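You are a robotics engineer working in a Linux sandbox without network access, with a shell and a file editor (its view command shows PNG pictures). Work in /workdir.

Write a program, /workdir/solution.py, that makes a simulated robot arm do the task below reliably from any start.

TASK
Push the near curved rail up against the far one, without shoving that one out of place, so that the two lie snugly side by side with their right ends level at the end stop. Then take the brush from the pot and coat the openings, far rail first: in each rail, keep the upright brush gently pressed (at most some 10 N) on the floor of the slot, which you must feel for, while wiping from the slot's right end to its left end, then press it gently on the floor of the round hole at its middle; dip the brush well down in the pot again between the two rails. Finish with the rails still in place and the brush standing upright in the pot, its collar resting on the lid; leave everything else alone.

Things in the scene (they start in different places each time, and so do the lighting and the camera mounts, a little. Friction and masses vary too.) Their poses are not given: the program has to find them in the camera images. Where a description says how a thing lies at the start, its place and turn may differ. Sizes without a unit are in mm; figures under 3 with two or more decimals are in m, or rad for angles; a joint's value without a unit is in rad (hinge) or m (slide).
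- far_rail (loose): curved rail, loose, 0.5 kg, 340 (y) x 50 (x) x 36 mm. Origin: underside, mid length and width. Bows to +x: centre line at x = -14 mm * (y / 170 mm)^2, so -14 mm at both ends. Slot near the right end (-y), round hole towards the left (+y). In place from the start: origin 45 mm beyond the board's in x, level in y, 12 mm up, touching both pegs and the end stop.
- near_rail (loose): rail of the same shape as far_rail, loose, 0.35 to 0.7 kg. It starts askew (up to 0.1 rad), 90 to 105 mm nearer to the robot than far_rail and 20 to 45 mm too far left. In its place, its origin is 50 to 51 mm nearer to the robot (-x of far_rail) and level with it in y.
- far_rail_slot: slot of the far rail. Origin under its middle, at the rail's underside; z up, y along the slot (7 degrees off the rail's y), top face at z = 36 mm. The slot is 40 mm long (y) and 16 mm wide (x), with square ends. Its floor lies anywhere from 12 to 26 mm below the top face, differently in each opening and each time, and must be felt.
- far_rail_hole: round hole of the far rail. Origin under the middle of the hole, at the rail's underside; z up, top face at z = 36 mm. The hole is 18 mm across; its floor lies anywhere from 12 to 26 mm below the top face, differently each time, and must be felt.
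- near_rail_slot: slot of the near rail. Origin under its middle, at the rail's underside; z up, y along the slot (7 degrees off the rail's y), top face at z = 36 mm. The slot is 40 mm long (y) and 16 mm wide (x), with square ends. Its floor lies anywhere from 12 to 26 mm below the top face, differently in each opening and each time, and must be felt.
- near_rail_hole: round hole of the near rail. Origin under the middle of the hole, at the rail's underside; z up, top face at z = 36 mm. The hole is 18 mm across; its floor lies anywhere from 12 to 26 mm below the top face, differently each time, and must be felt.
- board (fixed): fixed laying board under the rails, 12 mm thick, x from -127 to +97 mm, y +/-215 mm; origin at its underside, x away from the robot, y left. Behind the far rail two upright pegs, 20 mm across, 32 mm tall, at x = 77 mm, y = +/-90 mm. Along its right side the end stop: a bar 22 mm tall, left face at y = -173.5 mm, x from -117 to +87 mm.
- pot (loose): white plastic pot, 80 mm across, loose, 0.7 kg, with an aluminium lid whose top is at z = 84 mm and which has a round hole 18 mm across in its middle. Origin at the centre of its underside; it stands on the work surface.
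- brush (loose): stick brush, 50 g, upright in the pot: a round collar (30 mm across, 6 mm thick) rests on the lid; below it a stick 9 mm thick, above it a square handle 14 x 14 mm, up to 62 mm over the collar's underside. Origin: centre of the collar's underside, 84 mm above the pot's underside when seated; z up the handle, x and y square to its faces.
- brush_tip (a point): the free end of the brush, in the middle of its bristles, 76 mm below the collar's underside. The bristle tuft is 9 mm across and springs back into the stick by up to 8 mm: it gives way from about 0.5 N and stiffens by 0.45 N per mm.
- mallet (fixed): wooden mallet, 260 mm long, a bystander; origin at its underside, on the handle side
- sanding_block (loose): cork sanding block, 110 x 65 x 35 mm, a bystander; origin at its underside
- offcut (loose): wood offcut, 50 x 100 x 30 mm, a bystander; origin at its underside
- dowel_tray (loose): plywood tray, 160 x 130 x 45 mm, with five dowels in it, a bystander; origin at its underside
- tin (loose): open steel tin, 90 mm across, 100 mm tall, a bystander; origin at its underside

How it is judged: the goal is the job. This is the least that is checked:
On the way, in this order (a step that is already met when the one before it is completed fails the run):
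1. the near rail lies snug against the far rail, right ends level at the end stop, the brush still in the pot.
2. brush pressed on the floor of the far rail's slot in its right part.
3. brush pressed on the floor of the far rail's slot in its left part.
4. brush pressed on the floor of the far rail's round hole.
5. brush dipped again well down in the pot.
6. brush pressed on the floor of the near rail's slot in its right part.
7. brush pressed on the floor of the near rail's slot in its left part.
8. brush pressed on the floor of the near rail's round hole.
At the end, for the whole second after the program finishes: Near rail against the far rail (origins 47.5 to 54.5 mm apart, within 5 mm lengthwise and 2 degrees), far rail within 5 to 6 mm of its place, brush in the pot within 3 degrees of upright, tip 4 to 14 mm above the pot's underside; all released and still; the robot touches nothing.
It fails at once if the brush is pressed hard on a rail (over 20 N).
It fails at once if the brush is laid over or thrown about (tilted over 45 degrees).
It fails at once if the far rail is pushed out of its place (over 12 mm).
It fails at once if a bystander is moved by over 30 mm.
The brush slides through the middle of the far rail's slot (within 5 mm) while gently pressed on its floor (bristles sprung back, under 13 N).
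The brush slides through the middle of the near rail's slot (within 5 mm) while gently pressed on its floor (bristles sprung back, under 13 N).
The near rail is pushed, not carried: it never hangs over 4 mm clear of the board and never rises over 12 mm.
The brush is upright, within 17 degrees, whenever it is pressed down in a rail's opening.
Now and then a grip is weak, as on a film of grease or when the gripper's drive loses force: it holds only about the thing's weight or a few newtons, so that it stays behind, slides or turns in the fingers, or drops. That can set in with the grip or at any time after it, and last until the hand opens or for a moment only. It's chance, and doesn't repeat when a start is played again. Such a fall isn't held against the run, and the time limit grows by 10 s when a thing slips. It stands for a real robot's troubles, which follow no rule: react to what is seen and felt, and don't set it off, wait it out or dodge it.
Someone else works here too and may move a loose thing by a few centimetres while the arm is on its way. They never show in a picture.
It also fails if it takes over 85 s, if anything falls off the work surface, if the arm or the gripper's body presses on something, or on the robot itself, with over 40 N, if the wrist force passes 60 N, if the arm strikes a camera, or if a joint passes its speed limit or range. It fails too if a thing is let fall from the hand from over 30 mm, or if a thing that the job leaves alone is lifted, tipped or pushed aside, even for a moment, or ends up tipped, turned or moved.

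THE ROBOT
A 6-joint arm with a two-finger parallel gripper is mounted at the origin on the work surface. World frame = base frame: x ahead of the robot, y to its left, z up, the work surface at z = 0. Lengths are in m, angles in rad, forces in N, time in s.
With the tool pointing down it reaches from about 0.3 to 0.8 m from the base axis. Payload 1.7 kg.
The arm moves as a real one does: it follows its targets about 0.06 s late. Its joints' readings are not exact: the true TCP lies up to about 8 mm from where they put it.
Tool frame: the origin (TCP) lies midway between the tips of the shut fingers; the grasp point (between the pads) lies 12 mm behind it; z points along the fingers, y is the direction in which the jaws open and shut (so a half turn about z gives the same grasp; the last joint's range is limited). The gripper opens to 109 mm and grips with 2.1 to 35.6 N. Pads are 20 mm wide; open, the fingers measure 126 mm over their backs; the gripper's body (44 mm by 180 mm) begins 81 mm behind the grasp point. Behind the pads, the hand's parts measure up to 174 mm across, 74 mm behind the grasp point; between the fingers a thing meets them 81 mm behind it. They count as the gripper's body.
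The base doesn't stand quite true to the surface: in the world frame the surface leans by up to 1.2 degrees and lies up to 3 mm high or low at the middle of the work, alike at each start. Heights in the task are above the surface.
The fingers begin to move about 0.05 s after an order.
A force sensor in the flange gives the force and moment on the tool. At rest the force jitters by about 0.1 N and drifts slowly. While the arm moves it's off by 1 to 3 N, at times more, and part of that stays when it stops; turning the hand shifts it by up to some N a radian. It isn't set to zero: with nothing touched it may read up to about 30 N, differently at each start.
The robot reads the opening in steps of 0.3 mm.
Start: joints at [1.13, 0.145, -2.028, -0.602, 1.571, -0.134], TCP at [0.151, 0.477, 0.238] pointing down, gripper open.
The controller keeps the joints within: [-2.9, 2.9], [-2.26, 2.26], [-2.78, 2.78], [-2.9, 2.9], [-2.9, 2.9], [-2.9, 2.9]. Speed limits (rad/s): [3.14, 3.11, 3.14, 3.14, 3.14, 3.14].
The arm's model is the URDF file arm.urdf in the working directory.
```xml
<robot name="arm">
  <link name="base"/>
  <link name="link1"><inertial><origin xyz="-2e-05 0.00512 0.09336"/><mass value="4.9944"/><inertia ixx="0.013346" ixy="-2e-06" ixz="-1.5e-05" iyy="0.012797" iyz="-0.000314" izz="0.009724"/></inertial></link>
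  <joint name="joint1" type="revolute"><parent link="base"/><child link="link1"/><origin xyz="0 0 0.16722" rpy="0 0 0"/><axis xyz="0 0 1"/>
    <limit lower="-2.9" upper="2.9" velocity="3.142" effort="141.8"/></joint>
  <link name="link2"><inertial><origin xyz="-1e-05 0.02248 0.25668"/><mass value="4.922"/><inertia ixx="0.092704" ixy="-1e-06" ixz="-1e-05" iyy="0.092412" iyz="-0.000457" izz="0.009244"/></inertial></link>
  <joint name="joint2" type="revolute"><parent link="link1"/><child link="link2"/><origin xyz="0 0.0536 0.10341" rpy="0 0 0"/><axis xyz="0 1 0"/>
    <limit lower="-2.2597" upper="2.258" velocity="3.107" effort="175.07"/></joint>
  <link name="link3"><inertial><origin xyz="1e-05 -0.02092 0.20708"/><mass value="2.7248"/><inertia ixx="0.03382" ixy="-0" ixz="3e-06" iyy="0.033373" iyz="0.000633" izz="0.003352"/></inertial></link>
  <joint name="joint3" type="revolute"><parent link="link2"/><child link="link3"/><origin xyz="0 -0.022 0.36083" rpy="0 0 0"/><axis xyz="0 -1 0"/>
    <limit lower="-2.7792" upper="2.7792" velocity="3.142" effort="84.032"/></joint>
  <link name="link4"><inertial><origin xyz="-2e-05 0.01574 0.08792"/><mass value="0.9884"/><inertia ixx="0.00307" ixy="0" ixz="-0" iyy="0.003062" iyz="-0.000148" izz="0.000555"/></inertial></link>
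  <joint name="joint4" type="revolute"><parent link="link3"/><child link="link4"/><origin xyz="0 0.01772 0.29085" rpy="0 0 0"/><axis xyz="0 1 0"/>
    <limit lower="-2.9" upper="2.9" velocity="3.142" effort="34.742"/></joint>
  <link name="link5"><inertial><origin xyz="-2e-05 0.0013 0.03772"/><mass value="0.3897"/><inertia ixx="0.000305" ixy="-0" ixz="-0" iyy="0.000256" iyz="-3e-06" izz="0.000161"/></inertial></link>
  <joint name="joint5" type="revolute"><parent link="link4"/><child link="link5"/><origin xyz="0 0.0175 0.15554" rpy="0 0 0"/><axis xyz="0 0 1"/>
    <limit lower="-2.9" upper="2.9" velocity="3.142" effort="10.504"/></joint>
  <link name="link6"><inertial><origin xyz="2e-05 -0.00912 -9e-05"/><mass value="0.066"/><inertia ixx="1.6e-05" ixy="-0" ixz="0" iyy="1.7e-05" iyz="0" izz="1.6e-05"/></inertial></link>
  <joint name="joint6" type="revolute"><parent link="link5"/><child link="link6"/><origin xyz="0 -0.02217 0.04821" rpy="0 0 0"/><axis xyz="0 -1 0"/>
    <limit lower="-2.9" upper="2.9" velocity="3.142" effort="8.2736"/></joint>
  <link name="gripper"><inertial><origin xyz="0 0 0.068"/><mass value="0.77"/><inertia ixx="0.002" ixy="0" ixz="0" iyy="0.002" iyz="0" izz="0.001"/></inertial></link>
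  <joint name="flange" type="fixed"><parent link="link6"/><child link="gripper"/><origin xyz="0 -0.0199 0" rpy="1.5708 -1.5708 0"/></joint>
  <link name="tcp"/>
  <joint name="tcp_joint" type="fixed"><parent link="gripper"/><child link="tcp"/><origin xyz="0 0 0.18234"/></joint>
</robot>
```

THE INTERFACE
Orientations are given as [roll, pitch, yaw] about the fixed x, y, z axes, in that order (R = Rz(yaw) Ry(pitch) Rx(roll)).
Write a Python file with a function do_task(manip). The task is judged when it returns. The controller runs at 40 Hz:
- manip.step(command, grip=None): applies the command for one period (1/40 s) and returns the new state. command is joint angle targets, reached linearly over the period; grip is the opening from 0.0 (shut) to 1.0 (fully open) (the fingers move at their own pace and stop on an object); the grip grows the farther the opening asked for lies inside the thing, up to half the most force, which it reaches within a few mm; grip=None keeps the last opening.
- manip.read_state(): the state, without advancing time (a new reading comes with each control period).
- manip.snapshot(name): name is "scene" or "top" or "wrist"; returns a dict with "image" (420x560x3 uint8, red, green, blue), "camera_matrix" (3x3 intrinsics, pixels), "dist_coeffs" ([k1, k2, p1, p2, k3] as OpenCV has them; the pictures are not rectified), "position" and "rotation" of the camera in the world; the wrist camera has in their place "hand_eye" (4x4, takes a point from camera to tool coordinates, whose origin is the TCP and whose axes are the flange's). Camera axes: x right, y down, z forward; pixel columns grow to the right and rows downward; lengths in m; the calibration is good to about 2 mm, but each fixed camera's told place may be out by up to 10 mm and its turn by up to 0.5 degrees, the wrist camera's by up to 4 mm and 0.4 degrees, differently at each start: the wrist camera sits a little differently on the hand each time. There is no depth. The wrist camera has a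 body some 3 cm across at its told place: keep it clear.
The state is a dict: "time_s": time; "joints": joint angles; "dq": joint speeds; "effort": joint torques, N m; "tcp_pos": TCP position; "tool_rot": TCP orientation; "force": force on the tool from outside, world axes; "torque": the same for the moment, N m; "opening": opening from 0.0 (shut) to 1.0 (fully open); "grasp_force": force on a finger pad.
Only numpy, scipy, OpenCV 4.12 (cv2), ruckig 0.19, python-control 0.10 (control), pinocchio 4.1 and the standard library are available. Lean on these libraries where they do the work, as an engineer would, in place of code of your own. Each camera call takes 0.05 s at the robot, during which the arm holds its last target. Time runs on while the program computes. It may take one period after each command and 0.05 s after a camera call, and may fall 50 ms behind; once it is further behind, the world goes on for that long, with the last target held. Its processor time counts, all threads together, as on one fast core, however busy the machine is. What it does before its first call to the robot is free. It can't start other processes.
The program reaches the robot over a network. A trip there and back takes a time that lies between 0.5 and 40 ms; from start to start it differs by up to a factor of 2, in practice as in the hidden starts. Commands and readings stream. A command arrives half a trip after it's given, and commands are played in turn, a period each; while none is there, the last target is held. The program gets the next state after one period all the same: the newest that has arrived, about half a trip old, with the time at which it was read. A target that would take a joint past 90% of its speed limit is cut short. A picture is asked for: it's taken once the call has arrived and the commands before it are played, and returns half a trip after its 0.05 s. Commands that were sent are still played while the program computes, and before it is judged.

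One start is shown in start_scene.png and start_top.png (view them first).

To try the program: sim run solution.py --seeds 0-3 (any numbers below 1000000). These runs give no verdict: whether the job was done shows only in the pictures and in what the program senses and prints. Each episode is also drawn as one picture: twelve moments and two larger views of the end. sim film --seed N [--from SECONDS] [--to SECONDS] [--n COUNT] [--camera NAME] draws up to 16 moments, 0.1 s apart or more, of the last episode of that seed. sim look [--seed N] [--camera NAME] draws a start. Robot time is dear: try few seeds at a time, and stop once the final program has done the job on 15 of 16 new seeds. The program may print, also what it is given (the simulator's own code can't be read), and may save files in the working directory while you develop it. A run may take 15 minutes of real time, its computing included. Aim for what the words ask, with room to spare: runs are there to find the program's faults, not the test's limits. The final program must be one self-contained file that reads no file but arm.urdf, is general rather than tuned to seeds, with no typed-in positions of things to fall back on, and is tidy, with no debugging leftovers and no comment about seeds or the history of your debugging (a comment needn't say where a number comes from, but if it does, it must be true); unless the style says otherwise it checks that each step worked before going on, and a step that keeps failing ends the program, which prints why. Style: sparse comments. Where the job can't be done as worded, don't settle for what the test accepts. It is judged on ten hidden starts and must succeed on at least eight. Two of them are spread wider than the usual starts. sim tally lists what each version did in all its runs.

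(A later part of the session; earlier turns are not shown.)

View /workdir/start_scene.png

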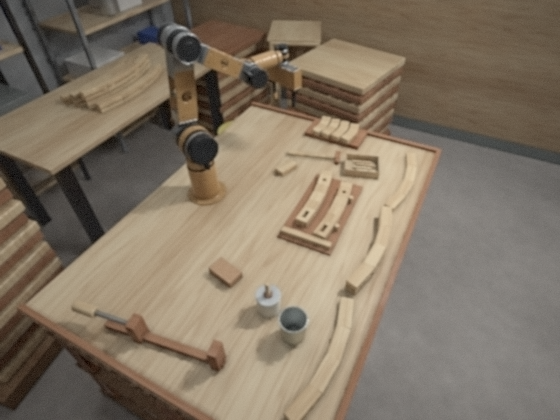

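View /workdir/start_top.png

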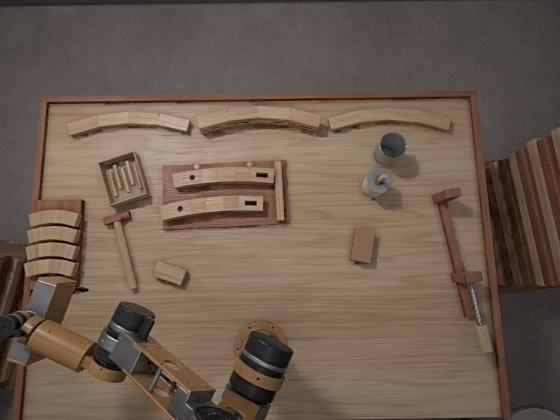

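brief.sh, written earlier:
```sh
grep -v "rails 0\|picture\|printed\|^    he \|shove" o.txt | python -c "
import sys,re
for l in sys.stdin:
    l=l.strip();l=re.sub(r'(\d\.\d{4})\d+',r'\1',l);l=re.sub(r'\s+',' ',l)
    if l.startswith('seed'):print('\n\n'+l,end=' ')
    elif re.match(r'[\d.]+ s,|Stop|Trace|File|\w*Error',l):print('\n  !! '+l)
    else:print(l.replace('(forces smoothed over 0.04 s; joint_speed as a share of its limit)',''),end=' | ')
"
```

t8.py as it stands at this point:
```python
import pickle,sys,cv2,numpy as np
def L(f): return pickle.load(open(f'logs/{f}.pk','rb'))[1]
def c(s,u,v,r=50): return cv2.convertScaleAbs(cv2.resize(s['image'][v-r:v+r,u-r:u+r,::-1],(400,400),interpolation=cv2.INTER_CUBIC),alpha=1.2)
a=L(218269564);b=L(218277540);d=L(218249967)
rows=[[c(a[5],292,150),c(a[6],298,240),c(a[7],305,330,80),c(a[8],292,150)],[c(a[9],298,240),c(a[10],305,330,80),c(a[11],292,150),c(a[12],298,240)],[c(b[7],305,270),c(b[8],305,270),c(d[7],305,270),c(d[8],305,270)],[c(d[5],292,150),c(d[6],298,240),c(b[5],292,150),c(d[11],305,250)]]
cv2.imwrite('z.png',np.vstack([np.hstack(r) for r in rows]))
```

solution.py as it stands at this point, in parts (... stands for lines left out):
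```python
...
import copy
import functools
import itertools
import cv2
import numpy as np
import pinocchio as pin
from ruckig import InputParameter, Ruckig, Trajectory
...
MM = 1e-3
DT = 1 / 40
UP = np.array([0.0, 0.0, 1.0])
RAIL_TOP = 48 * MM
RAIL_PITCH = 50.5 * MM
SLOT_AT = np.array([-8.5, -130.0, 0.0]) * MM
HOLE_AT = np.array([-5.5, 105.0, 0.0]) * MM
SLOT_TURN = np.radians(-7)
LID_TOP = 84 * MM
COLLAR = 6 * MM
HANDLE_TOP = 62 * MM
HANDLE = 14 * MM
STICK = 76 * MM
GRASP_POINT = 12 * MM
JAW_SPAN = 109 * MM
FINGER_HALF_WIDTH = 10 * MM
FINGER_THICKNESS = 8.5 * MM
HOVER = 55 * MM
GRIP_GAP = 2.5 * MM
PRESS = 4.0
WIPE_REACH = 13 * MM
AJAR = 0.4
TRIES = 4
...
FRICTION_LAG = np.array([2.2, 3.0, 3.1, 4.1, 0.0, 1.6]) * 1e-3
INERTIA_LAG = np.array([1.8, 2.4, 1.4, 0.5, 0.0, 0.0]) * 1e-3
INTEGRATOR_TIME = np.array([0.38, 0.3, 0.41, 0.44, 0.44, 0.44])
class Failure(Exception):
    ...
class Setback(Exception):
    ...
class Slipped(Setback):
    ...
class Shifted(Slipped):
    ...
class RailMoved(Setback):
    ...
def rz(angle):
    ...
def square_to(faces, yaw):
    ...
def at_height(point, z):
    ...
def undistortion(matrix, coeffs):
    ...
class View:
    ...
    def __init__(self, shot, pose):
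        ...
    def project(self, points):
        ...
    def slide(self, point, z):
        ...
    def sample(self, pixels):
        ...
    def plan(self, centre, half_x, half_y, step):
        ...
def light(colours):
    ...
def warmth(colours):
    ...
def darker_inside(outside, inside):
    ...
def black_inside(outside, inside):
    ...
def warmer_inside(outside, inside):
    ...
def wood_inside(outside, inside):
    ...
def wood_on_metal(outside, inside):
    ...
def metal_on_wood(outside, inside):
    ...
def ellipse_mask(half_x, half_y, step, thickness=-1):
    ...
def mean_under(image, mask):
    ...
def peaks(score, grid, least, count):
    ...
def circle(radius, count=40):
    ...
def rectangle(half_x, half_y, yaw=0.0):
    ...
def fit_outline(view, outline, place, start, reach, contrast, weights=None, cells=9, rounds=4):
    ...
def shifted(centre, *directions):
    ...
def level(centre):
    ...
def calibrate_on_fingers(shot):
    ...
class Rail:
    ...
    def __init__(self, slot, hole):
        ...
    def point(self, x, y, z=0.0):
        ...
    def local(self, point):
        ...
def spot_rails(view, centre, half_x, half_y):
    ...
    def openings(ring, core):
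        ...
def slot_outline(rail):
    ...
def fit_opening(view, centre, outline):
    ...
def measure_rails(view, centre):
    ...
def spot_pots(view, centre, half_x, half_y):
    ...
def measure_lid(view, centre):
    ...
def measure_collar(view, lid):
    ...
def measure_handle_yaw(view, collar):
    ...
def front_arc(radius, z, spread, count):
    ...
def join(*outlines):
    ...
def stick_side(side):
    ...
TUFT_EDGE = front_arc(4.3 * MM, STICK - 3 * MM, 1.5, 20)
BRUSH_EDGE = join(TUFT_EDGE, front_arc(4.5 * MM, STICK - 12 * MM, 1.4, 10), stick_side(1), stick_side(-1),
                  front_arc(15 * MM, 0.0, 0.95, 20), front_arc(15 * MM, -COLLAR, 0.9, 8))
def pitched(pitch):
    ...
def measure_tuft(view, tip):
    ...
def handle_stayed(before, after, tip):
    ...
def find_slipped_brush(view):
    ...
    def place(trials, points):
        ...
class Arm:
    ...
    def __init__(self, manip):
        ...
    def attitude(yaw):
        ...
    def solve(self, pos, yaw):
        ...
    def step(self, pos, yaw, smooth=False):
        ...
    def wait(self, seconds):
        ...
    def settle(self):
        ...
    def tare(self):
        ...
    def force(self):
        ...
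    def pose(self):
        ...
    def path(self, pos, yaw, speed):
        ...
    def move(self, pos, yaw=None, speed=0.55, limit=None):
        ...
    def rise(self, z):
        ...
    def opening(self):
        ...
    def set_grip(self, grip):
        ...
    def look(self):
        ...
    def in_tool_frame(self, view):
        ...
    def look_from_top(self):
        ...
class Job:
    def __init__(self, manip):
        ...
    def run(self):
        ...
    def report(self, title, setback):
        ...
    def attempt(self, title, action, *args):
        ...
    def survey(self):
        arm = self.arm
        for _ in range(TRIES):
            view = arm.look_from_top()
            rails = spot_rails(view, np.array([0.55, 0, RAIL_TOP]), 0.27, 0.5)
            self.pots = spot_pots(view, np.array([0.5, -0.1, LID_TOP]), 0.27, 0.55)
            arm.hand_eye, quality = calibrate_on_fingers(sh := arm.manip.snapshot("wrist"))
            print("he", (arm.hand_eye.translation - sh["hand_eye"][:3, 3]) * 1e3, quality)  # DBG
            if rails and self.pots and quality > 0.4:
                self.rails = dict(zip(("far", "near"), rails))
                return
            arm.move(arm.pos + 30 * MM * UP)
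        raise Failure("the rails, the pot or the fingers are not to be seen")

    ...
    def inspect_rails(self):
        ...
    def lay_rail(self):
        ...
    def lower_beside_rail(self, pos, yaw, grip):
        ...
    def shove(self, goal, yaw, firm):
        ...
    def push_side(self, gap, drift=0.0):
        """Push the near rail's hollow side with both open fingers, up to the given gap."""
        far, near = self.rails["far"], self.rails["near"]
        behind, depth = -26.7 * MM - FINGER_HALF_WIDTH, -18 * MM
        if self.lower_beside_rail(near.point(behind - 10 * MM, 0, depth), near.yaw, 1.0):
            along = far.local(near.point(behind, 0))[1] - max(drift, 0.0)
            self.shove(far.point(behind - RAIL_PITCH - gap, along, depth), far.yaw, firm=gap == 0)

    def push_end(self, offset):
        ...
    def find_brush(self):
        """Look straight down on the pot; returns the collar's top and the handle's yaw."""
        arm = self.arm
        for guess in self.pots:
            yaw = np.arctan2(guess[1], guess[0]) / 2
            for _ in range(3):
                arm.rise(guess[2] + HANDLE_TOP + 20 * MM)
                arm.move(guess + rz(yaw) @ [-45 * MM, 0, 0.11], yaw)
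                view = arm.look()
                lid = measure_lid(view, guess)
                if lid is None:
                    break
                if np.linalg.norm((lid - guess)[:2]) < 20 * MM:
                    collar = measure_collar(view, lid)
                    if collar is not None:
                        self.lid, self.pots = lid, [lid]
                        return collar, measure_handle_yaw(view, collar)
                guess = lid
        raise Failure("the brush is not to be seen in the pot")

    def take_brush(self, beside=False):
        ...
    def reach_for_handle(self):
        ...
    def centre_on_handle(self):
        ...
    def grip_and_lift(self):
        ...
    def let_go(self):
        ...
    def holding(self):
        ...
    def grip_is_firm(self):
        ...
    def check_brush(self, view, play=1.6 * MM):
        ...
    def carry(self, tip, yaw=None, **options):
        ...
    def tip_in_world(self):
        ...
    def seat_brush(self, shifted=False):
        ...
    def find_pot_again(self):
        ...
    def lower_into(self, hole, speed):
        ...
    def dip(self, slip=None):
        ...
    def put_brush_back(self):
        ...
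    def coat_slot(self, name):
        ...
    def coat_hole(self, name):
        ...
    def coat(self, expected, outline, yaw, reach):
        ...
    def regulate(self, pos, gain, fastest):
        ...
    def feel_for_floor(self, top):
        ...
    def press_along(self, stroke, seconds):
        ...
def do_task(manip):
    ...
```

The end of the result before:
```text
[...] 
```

```bash
cd /workdir; cat > wipes.py <<'E'
import pickle,numpy as np,sys
import matplotlib; matplotlib.use('Agg'); import matplotlib.pyplot as plt
fig,a=plt.subplots(len(sys.argv)-1,2,figsize=(19,3.4*(len(sys.argv)-1)))
for r,f in enumerate(sys.argv[1:]):
    st,sn=pickle.load(open(f'logs/{f}.pk','rb'));g=lambda k:np.array([s[k] for s in st]);t,P,F=g('time_s'),g('tcp_pos')*1e3,g('force')
    T=[s['state']['time_s'] for s in sn if s['name']=='wrist' and s['state']['opening']<.2 and .17<s['state']['tcp_pos'][2]<.2]
    for c,t0 in enumerate(T[0::2][:2]):
        m=(t>t0+.7)&(t<t0+11);x=a[r,c];x.plot(t[m],F[m]-np.median(F[m][:30],0));x.plot(t[m],(P[m,2]-P[m,2].min()).clip(0,10),'k');x.plot(t[m],(P[m,1]-P[m,1][0]).clip(-5,40)/4,'m',lw=.5);x.grid()
plt.tight_layout();plt.savefig('pl.png',dpi=85)
E
python wipes.py 218855666 218857859 218857363 218852205
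```

View /workdir/pl.png

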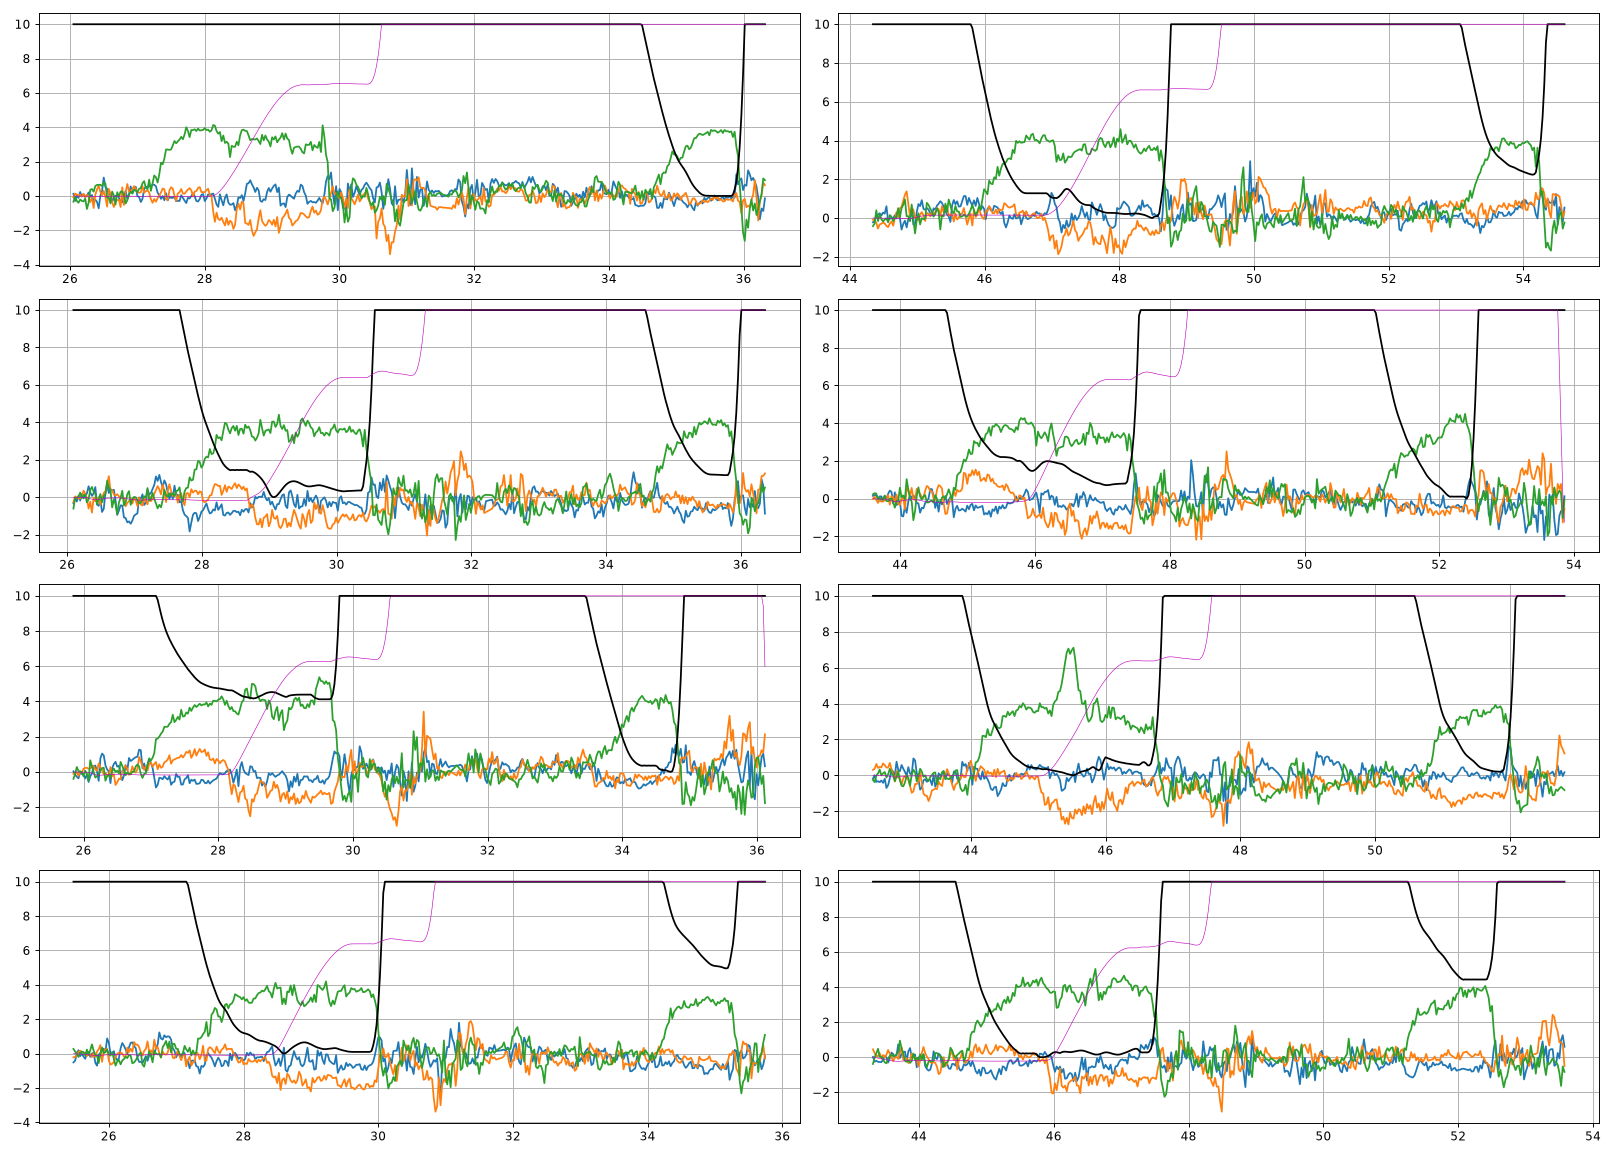

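```bash
cd /workdir; python - <<'E'
s=open('solution.py').read()
def rep(a,b):
    global s
    assert a in s,a
    s=s.replace(a,b)
rep('''            self.pots = spot_pots(view, np.array([0.5, -0.1, LID_TOP]), 0.27, 0.55)
''','''            self.pots = [pot for pot in spot_pots(view, np.array([0.5, -0.1, LID_TOP]), 0.28, 0.6)
                         if 0.3 < np.hypot(pot[0], pot[1]) < 0.82]
''')
rep('''        for guess in self.pots:
            yaw''','''        for height, guess in itertools.product((0.11, 0.14), self.pots):
            yaw''')
rep("[-45 * MM, 0, 0.11], yaw)","[-45 * MM, 0, height], yaw)")
rep("FINGER_HALF_WIDTH, -18 * MM","FINGER_HALF_WIDTH, -16 * MM")
open('solution.py','w').write(s)
E
cat > inj.py <<'E'

_n={}
def once(k):
    _n[k]=_n.get(k,0)+1;return _n[k]==1
def mode(j): return int(round(j.y0*1e3/40))%3
_sv=Job.survey
def sv(j):
    _sv(j);j.y0=j.rails['far'].origin[1];j.pots[0]=j.pots[0]+[.03,-.025,0];print('MODE',MODE(j))
Job.survey=sv
def MODE(j): return 0 if j.y0>.05 else 1 if j.y0<-.07 else 2
_ch=Job.coat_hole
def ch(j,name):
    if MODE(j)==1 and once('s'):
        j.seat_brush();j.let_go();j.arm.move(j.arm.pos+.022*UP);j.arm.set_grip(0.0);j.arm.wait(.2);j.tip=j.tip0;j.arm.move(j.arm.pos+.11*UP,speed=.25);print('INJ slide',j.arm.state['time_s'])
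    _ch(j,name);j.tip0=j.tip
    if MODE(j)==0: j.lid=j.lid+([.025,.02,0] if name=='far' else [-.008,.009,0])
    if MODE(j)==2 and name=='far':
        r=j.rails['near'];d=np.array([-.015,.025,0]);j.rails['near']=Rail(r.slot+d,r.hole+d)
Job.coat_hole=ch
_cs=Job.coat_slot
def cs(j,name): _cs(j,name);j.tip0=j.tip
Job.coat_slot=cs
E
(cat solution.py inj.py; echo "np.set_printoptions(precision=4,suppress=True,legacy='1.25')"; cat harness.py) > dev.py; sim run dev.py --seeds 13-15 > o.txt; sed -i '/press \[/d' o.txt; sh brief.sh
cat > t14.py <<'E'
from solution import *
import pickle,glob
for f in sorted(glob.glob('logs/*.pk'))[-7:]:
    sn=pickle.load(open(f,'rb'))[1];he,_=calibrate_on_fingers(sn[1])
    s=[s for s in sn if abs(s['state']['opening']*109-14)<.7 and s['state']['tcp_pos'][2]>.21][0]
    v=View(s,pin.SE3(pin.rpy.rpyToMatrix(s['state']['tool_rot']),s['state']['tcp_pos'])*he);measure_collar(v,at_height(s['state']['tcp_pos'],.084))
E
echo; python t14.py
```

```text


seed 13: ran (67.83 s, 1.12 s of it while the program computed) peaks : {'wrist_N': 22.05, 'joint_speed': 0.4} | MODE 0 | 2.15 far [0.642 0.1238 0.0466] -0.0289 near [-91.2094 44.6509 0.1118] | 7.0917 far [0.6417 0.1238 0.0463] -0.0288 near [-59.3454 31.1321 0.0154] | 16.8833 far [0.6419 0.1239 0.0465] -0.0298 near [-50.3593 -0.8042 0.001 ] | lid [ 0.51 -0.365 0.084] [ 0.5155 -0.3682 0.0848] 0.5366 | lid [ 0.5135 -0.3702 0.0848] [ 0.5155 -0.3683 0.0845] 0.5534 | collar [-0.6562 0. ] 0.6030 | collar [ 0. -0.4375] 0.6002 | lid touch -0.0011 | grip 0.0138 17.7950 0.0095 | tuft [-0.5833 0. ] 0.89 | handle 0 0.8078 | tuft [0.1458 0. ] 0.83 | 26.075 opening [0.25 1.5 0. ] 0.7919 | floor 0.0208 [-0.5459 -0.08 3.9658] | tuft [0. 0.] 0.82 | 32.5583 opening [ 0.5 -0.625 0. ] 0.8302 | floor 0.0349 [0.6282 0.133 3.2847] | tuft [0. 0.] 0.79 | pot hole [-6.5 -7.125 0. ] 0.0430 | 
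  !! 39.3 s, over the pot: the hole is not where it was.
lid [ 0.5165 -0.3683 0.0834] [ 0.5159 -0.368 0.0851] 0.5886 | tuft [0. 0.] 0.85 | pot hole [-0.375 -0.375 0. ] 0.8772 | pot depth 0.0760 [-1.2137 -0.1648 5.6816] | tuft [0. 0.] 0.78 | 46.475 opening [0. 2. 0.] 0.7730 | floor 0.0292 [-0.7281 0.5433 4.0103] | tuft [0. 0.0521] 0.77 | 53.5167 opening [ 0.375 -0.625 0. ] 0.7795 | floor 0.0258 [-0.9434 0.0531 3.6186] | tuft [ 0. -0.0521] 0.85 | pot hole [ 8.125 -8.75 0. ] 0.8688 | pot depth 0.0760 [-1.0729 0.6712 6.6347] | collar [ 0.4375 -0.2188] 0.6005 | 65.6333 far [0.6421 0.1241 0.0466] -0.0287 near [-50.3741 -0.8143 0.0011] | Done. | log /workdir/logs/219051119.pk t 65.6 | 

seed 14: ran (78.37 s, 0.39 s of it while the program computed) peaks : {'wrist_N': 19.46, 'joint_speed': 0.54} | MODE 1 | 2.3083 far [ 0.5634 -0.1034 0.0466] 0.0561 near [-97.9696 34.3171 -0.0353] | 7.4 far [ 0.5632 -0.1033 0.0458] 0.056 near [-58.7507 22.6626 0.0059] | 17.1167 far [ 0.5633 -0.1034 0.0462] 0.0563 near [-50.6829 -0.6359 0.0011] | lid [ 0.57 -0.383 0.084] [ 0.5652 -0.3889 0.084 ] 0.4305 | lid [ 0.5692 -0.3829 0.084 ] [ 0.565 -0.389 0.0848] 0.4721 | collar [-0.6562 0.4375] 0.4686 | collar [ 0.2188 -0.875 ] 0.3751 | lid touch -0.0013 | grip 0.0138 17.7999 0.0095 | tuft [-0.4375 0.0521] 0.34 | handle 0 0.6115 | tuft [ 0.4375 -0.625 ] 0.6 | 26.2417 opening [ 0. -0.125 0. ] 0.7858 | floor 0.0302 [-0.2646 -0.126 3.9471] | tuft [ 0. -0.0521] 0.36 | pot hole [0.25 0.625 0. ] 0.7371 | pot depth 0.0759 [0.0925 0.7425 6.0448] | INJ slide 38.2333 | tuft [-4.9583 1.6667] 0.24 | 
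  !! 39.8 s, coating the far rail's hole: the brush has shifted in the fingers.
tuft [-5.1042 1.5104] 0.26 | 
  !! 41.3 s, over the pot: the brush has shifted in the fingers.
slipped [-0.0008 0.0313 0. ] 0.3935 | pot hole [0. 0.125 0. ] 0.7344 | pot depth 0.0747 [-1.6489 0.342 7.2462] | collar [ 0. -1.3125] 0.3976 | grip 0.0138 17.7999 0.0076 | tuft [ 0.7292 -0.625 ] 0.48 | handle 0 0.7100 | tuft [0. 0.1042] 0.57 | 48.9917 opening [ 0.125 -1.75 0. ] 0.7638 | floor 0.0293 [-0.573 0.3414 4.4654] | tuft [ 0. -0.1042] 0.38 | pot hole [ 0. -0.125 0. ] 0.7374 | pot depth 0.0760 [-0.5641 0.5837 7.3313] | tuft [0. 0.0521] 0.51 | 59.65 opening [0.375 0.375 0. ] 0.7427 | floor 0.0209 [-0.5834 0.1098 3.6265] | tuft [0. 0.] 0.51 | 66.0917 opening [ 0.5 -1.625 0. ] 0.7373 | floor 0.0215 [ 0.0161 -1.2435 3.8746] | tuft [0. 0.] 0.39 | pot hole [0. 0. 0.] 0.7307 | pot depth 0.0760 [-0.459 1.5797 6.9482] | collar [-0.875 -0.4375] 0.3931 | 76.9417 far [ 0.5635 -0.1035 0.0464] 0.0564 near [-50.6587 -0.7046 0.0006] | Done. | log /workdir/logs/219069253.pk t 76.9 | 

seed 15: ran (75.47 s, 0.62 s of it while the program computed) peaks : {'wrist_N': 20.62, 'joint_speed': 0.45} | MODE 2 | 2.3667 far [ 0.6357 -0.0191 0.0467] -0.059 near [-97.8649 44.4721 0.1203] | 7.3833 far [ 0.6355 -0.0193 0.0459] -0.0589 near [-61.6085 28.8738 0.0061] | 17.575 far [ 0.6356 -0.0189 0.0465] -0.0591 near [-50.3865 -0.8495 0.0008] | lid [ 0.578 -0.309 0.084] [ 0.5813 -0.3146 0.0853] 0.4838 | lid [ 0.5813 -0.3106 0.0853] [ 0.5812 -0.3144 0.0843] 0.5440 | collar [-0.2187 0.2188] 0.5524 | collar [ 0.4375 -0.4375] 0.5192 | lid touch -0.0007 | grip 0.0138 17.7993 0.0095 | tuft [-0.4375 -0.3646] 0.76 | handle 0 0.9842 | tuft [ 0. -0.0521] 0.65 | 26.175 opening [0.25 0. 0. ] 0.7487 | floor 0.0190 [-0.6947 -0.6253 3.9902] | tuft [ 0. -0.0521] 0.59 | 32.4667 opening [ 0.625 -1.25 0. ] 0.7617 | floor 0.0243 [0.2048 0.0857 4.0258] | tuft [0. 0.1042] 0.66 | pot hole [ 0.25 -0.25 0. ] 0.8399 | pot depth 0.0760 [-0.8695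 0.3242 6.8717] | tuft [5.3958 0.2083] 0.27 | 
  !! 43.2 s, coating the near rail's slot: the brush has shifted in the fingers.
tuft [ 0. -0.0521] 0.66 | slipped [-0.0004 0.008 0. ] 0.5437 | pot hole [-0.125 0.125 0. ] 0.8361 | pot depth 0.0745 [-1.4654 0.7895 8.3515] | collar [ 0. -1.0938] 0.4453 | grip 0.0138 17.7901 0.0089 | tuft [-0.875 -0.5729] 0.65 | handle 0 0.9818 | tuft [5.5417 0.4688] 0.21 | 
  !! 51.2 s, coating the near rail's slot: the brush has shifted in the fingers.
tuft [0. 0.1042] 0.66 | slipped [-0.0003 0.0073 -0.0067] 0.5358 | pot hole [0. 0. 0.] 0.8457 | pot depth 0.0743 [-0.3936 0.5022 6.6461] | collar [ 0. -0.6562] 0.4542 | grip 0.0138 17.7863 0.0092 | tuft [-0.875 -0.7292] 0.63 | handle 0 0.9831 | tuft [ 5.5417 -1.9792] 0.22 | 
  !! 59.2 s, coating the near rail's slot: the brush has shifted in the fingers.
tuft [0. 0.1562] 0.65 | slipped [-0.0003 0.008 -0.0067] 0.5388 | pot hole [0.125 0. 0. ] 0.8378 | pot depth 0.0747 [-0.7812 0.3771 7.4067] | collar [ 0. -0.4375] 0.4640 | grip 0.0138 17.7987 0.0089 | tuft [-0.2917 -0.4167] 0.64 | handle 0 0.9838 | tuft [7.5833 2.9167] 0.22 | 
  !! 67.2 s, coating the near rail's slot: the brush has shifted in the fingers.
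tuft [0. 0.] 0.66 | slipped [-0.0004 0.008 0. ] 0.5420 | pot hole [-0.125 0. 0. ] 0.8412 | pot depth 0.0751 [-1.9488 0.4294 7.9323] | collar [ 0. -0.875] 0.4492 | grip 0.0138 17.7905 0.0092 | tuft [-0.5833 -0.5208] 0.63 | handle 0 0.9840 | 
  !! Stopped: coating the near rail's slot keeps failing.
log /workdir/logs/219070922.pk t 74.0 | 3 run | 
collar [-5.6875  1.75  ] 0.10400176
collar [-4.8125   3.71875] 0.119551875
collar [-4.59375 -4.59375] 0.10749625
collar [-3.0625  3.9375] 0.0821654
collar [-3.71875  5.03125] 0.11708317
collar [-1.75    4.8125] 0.082518145
collar [-6.78125 -0.4375 ] 0.10594739
```

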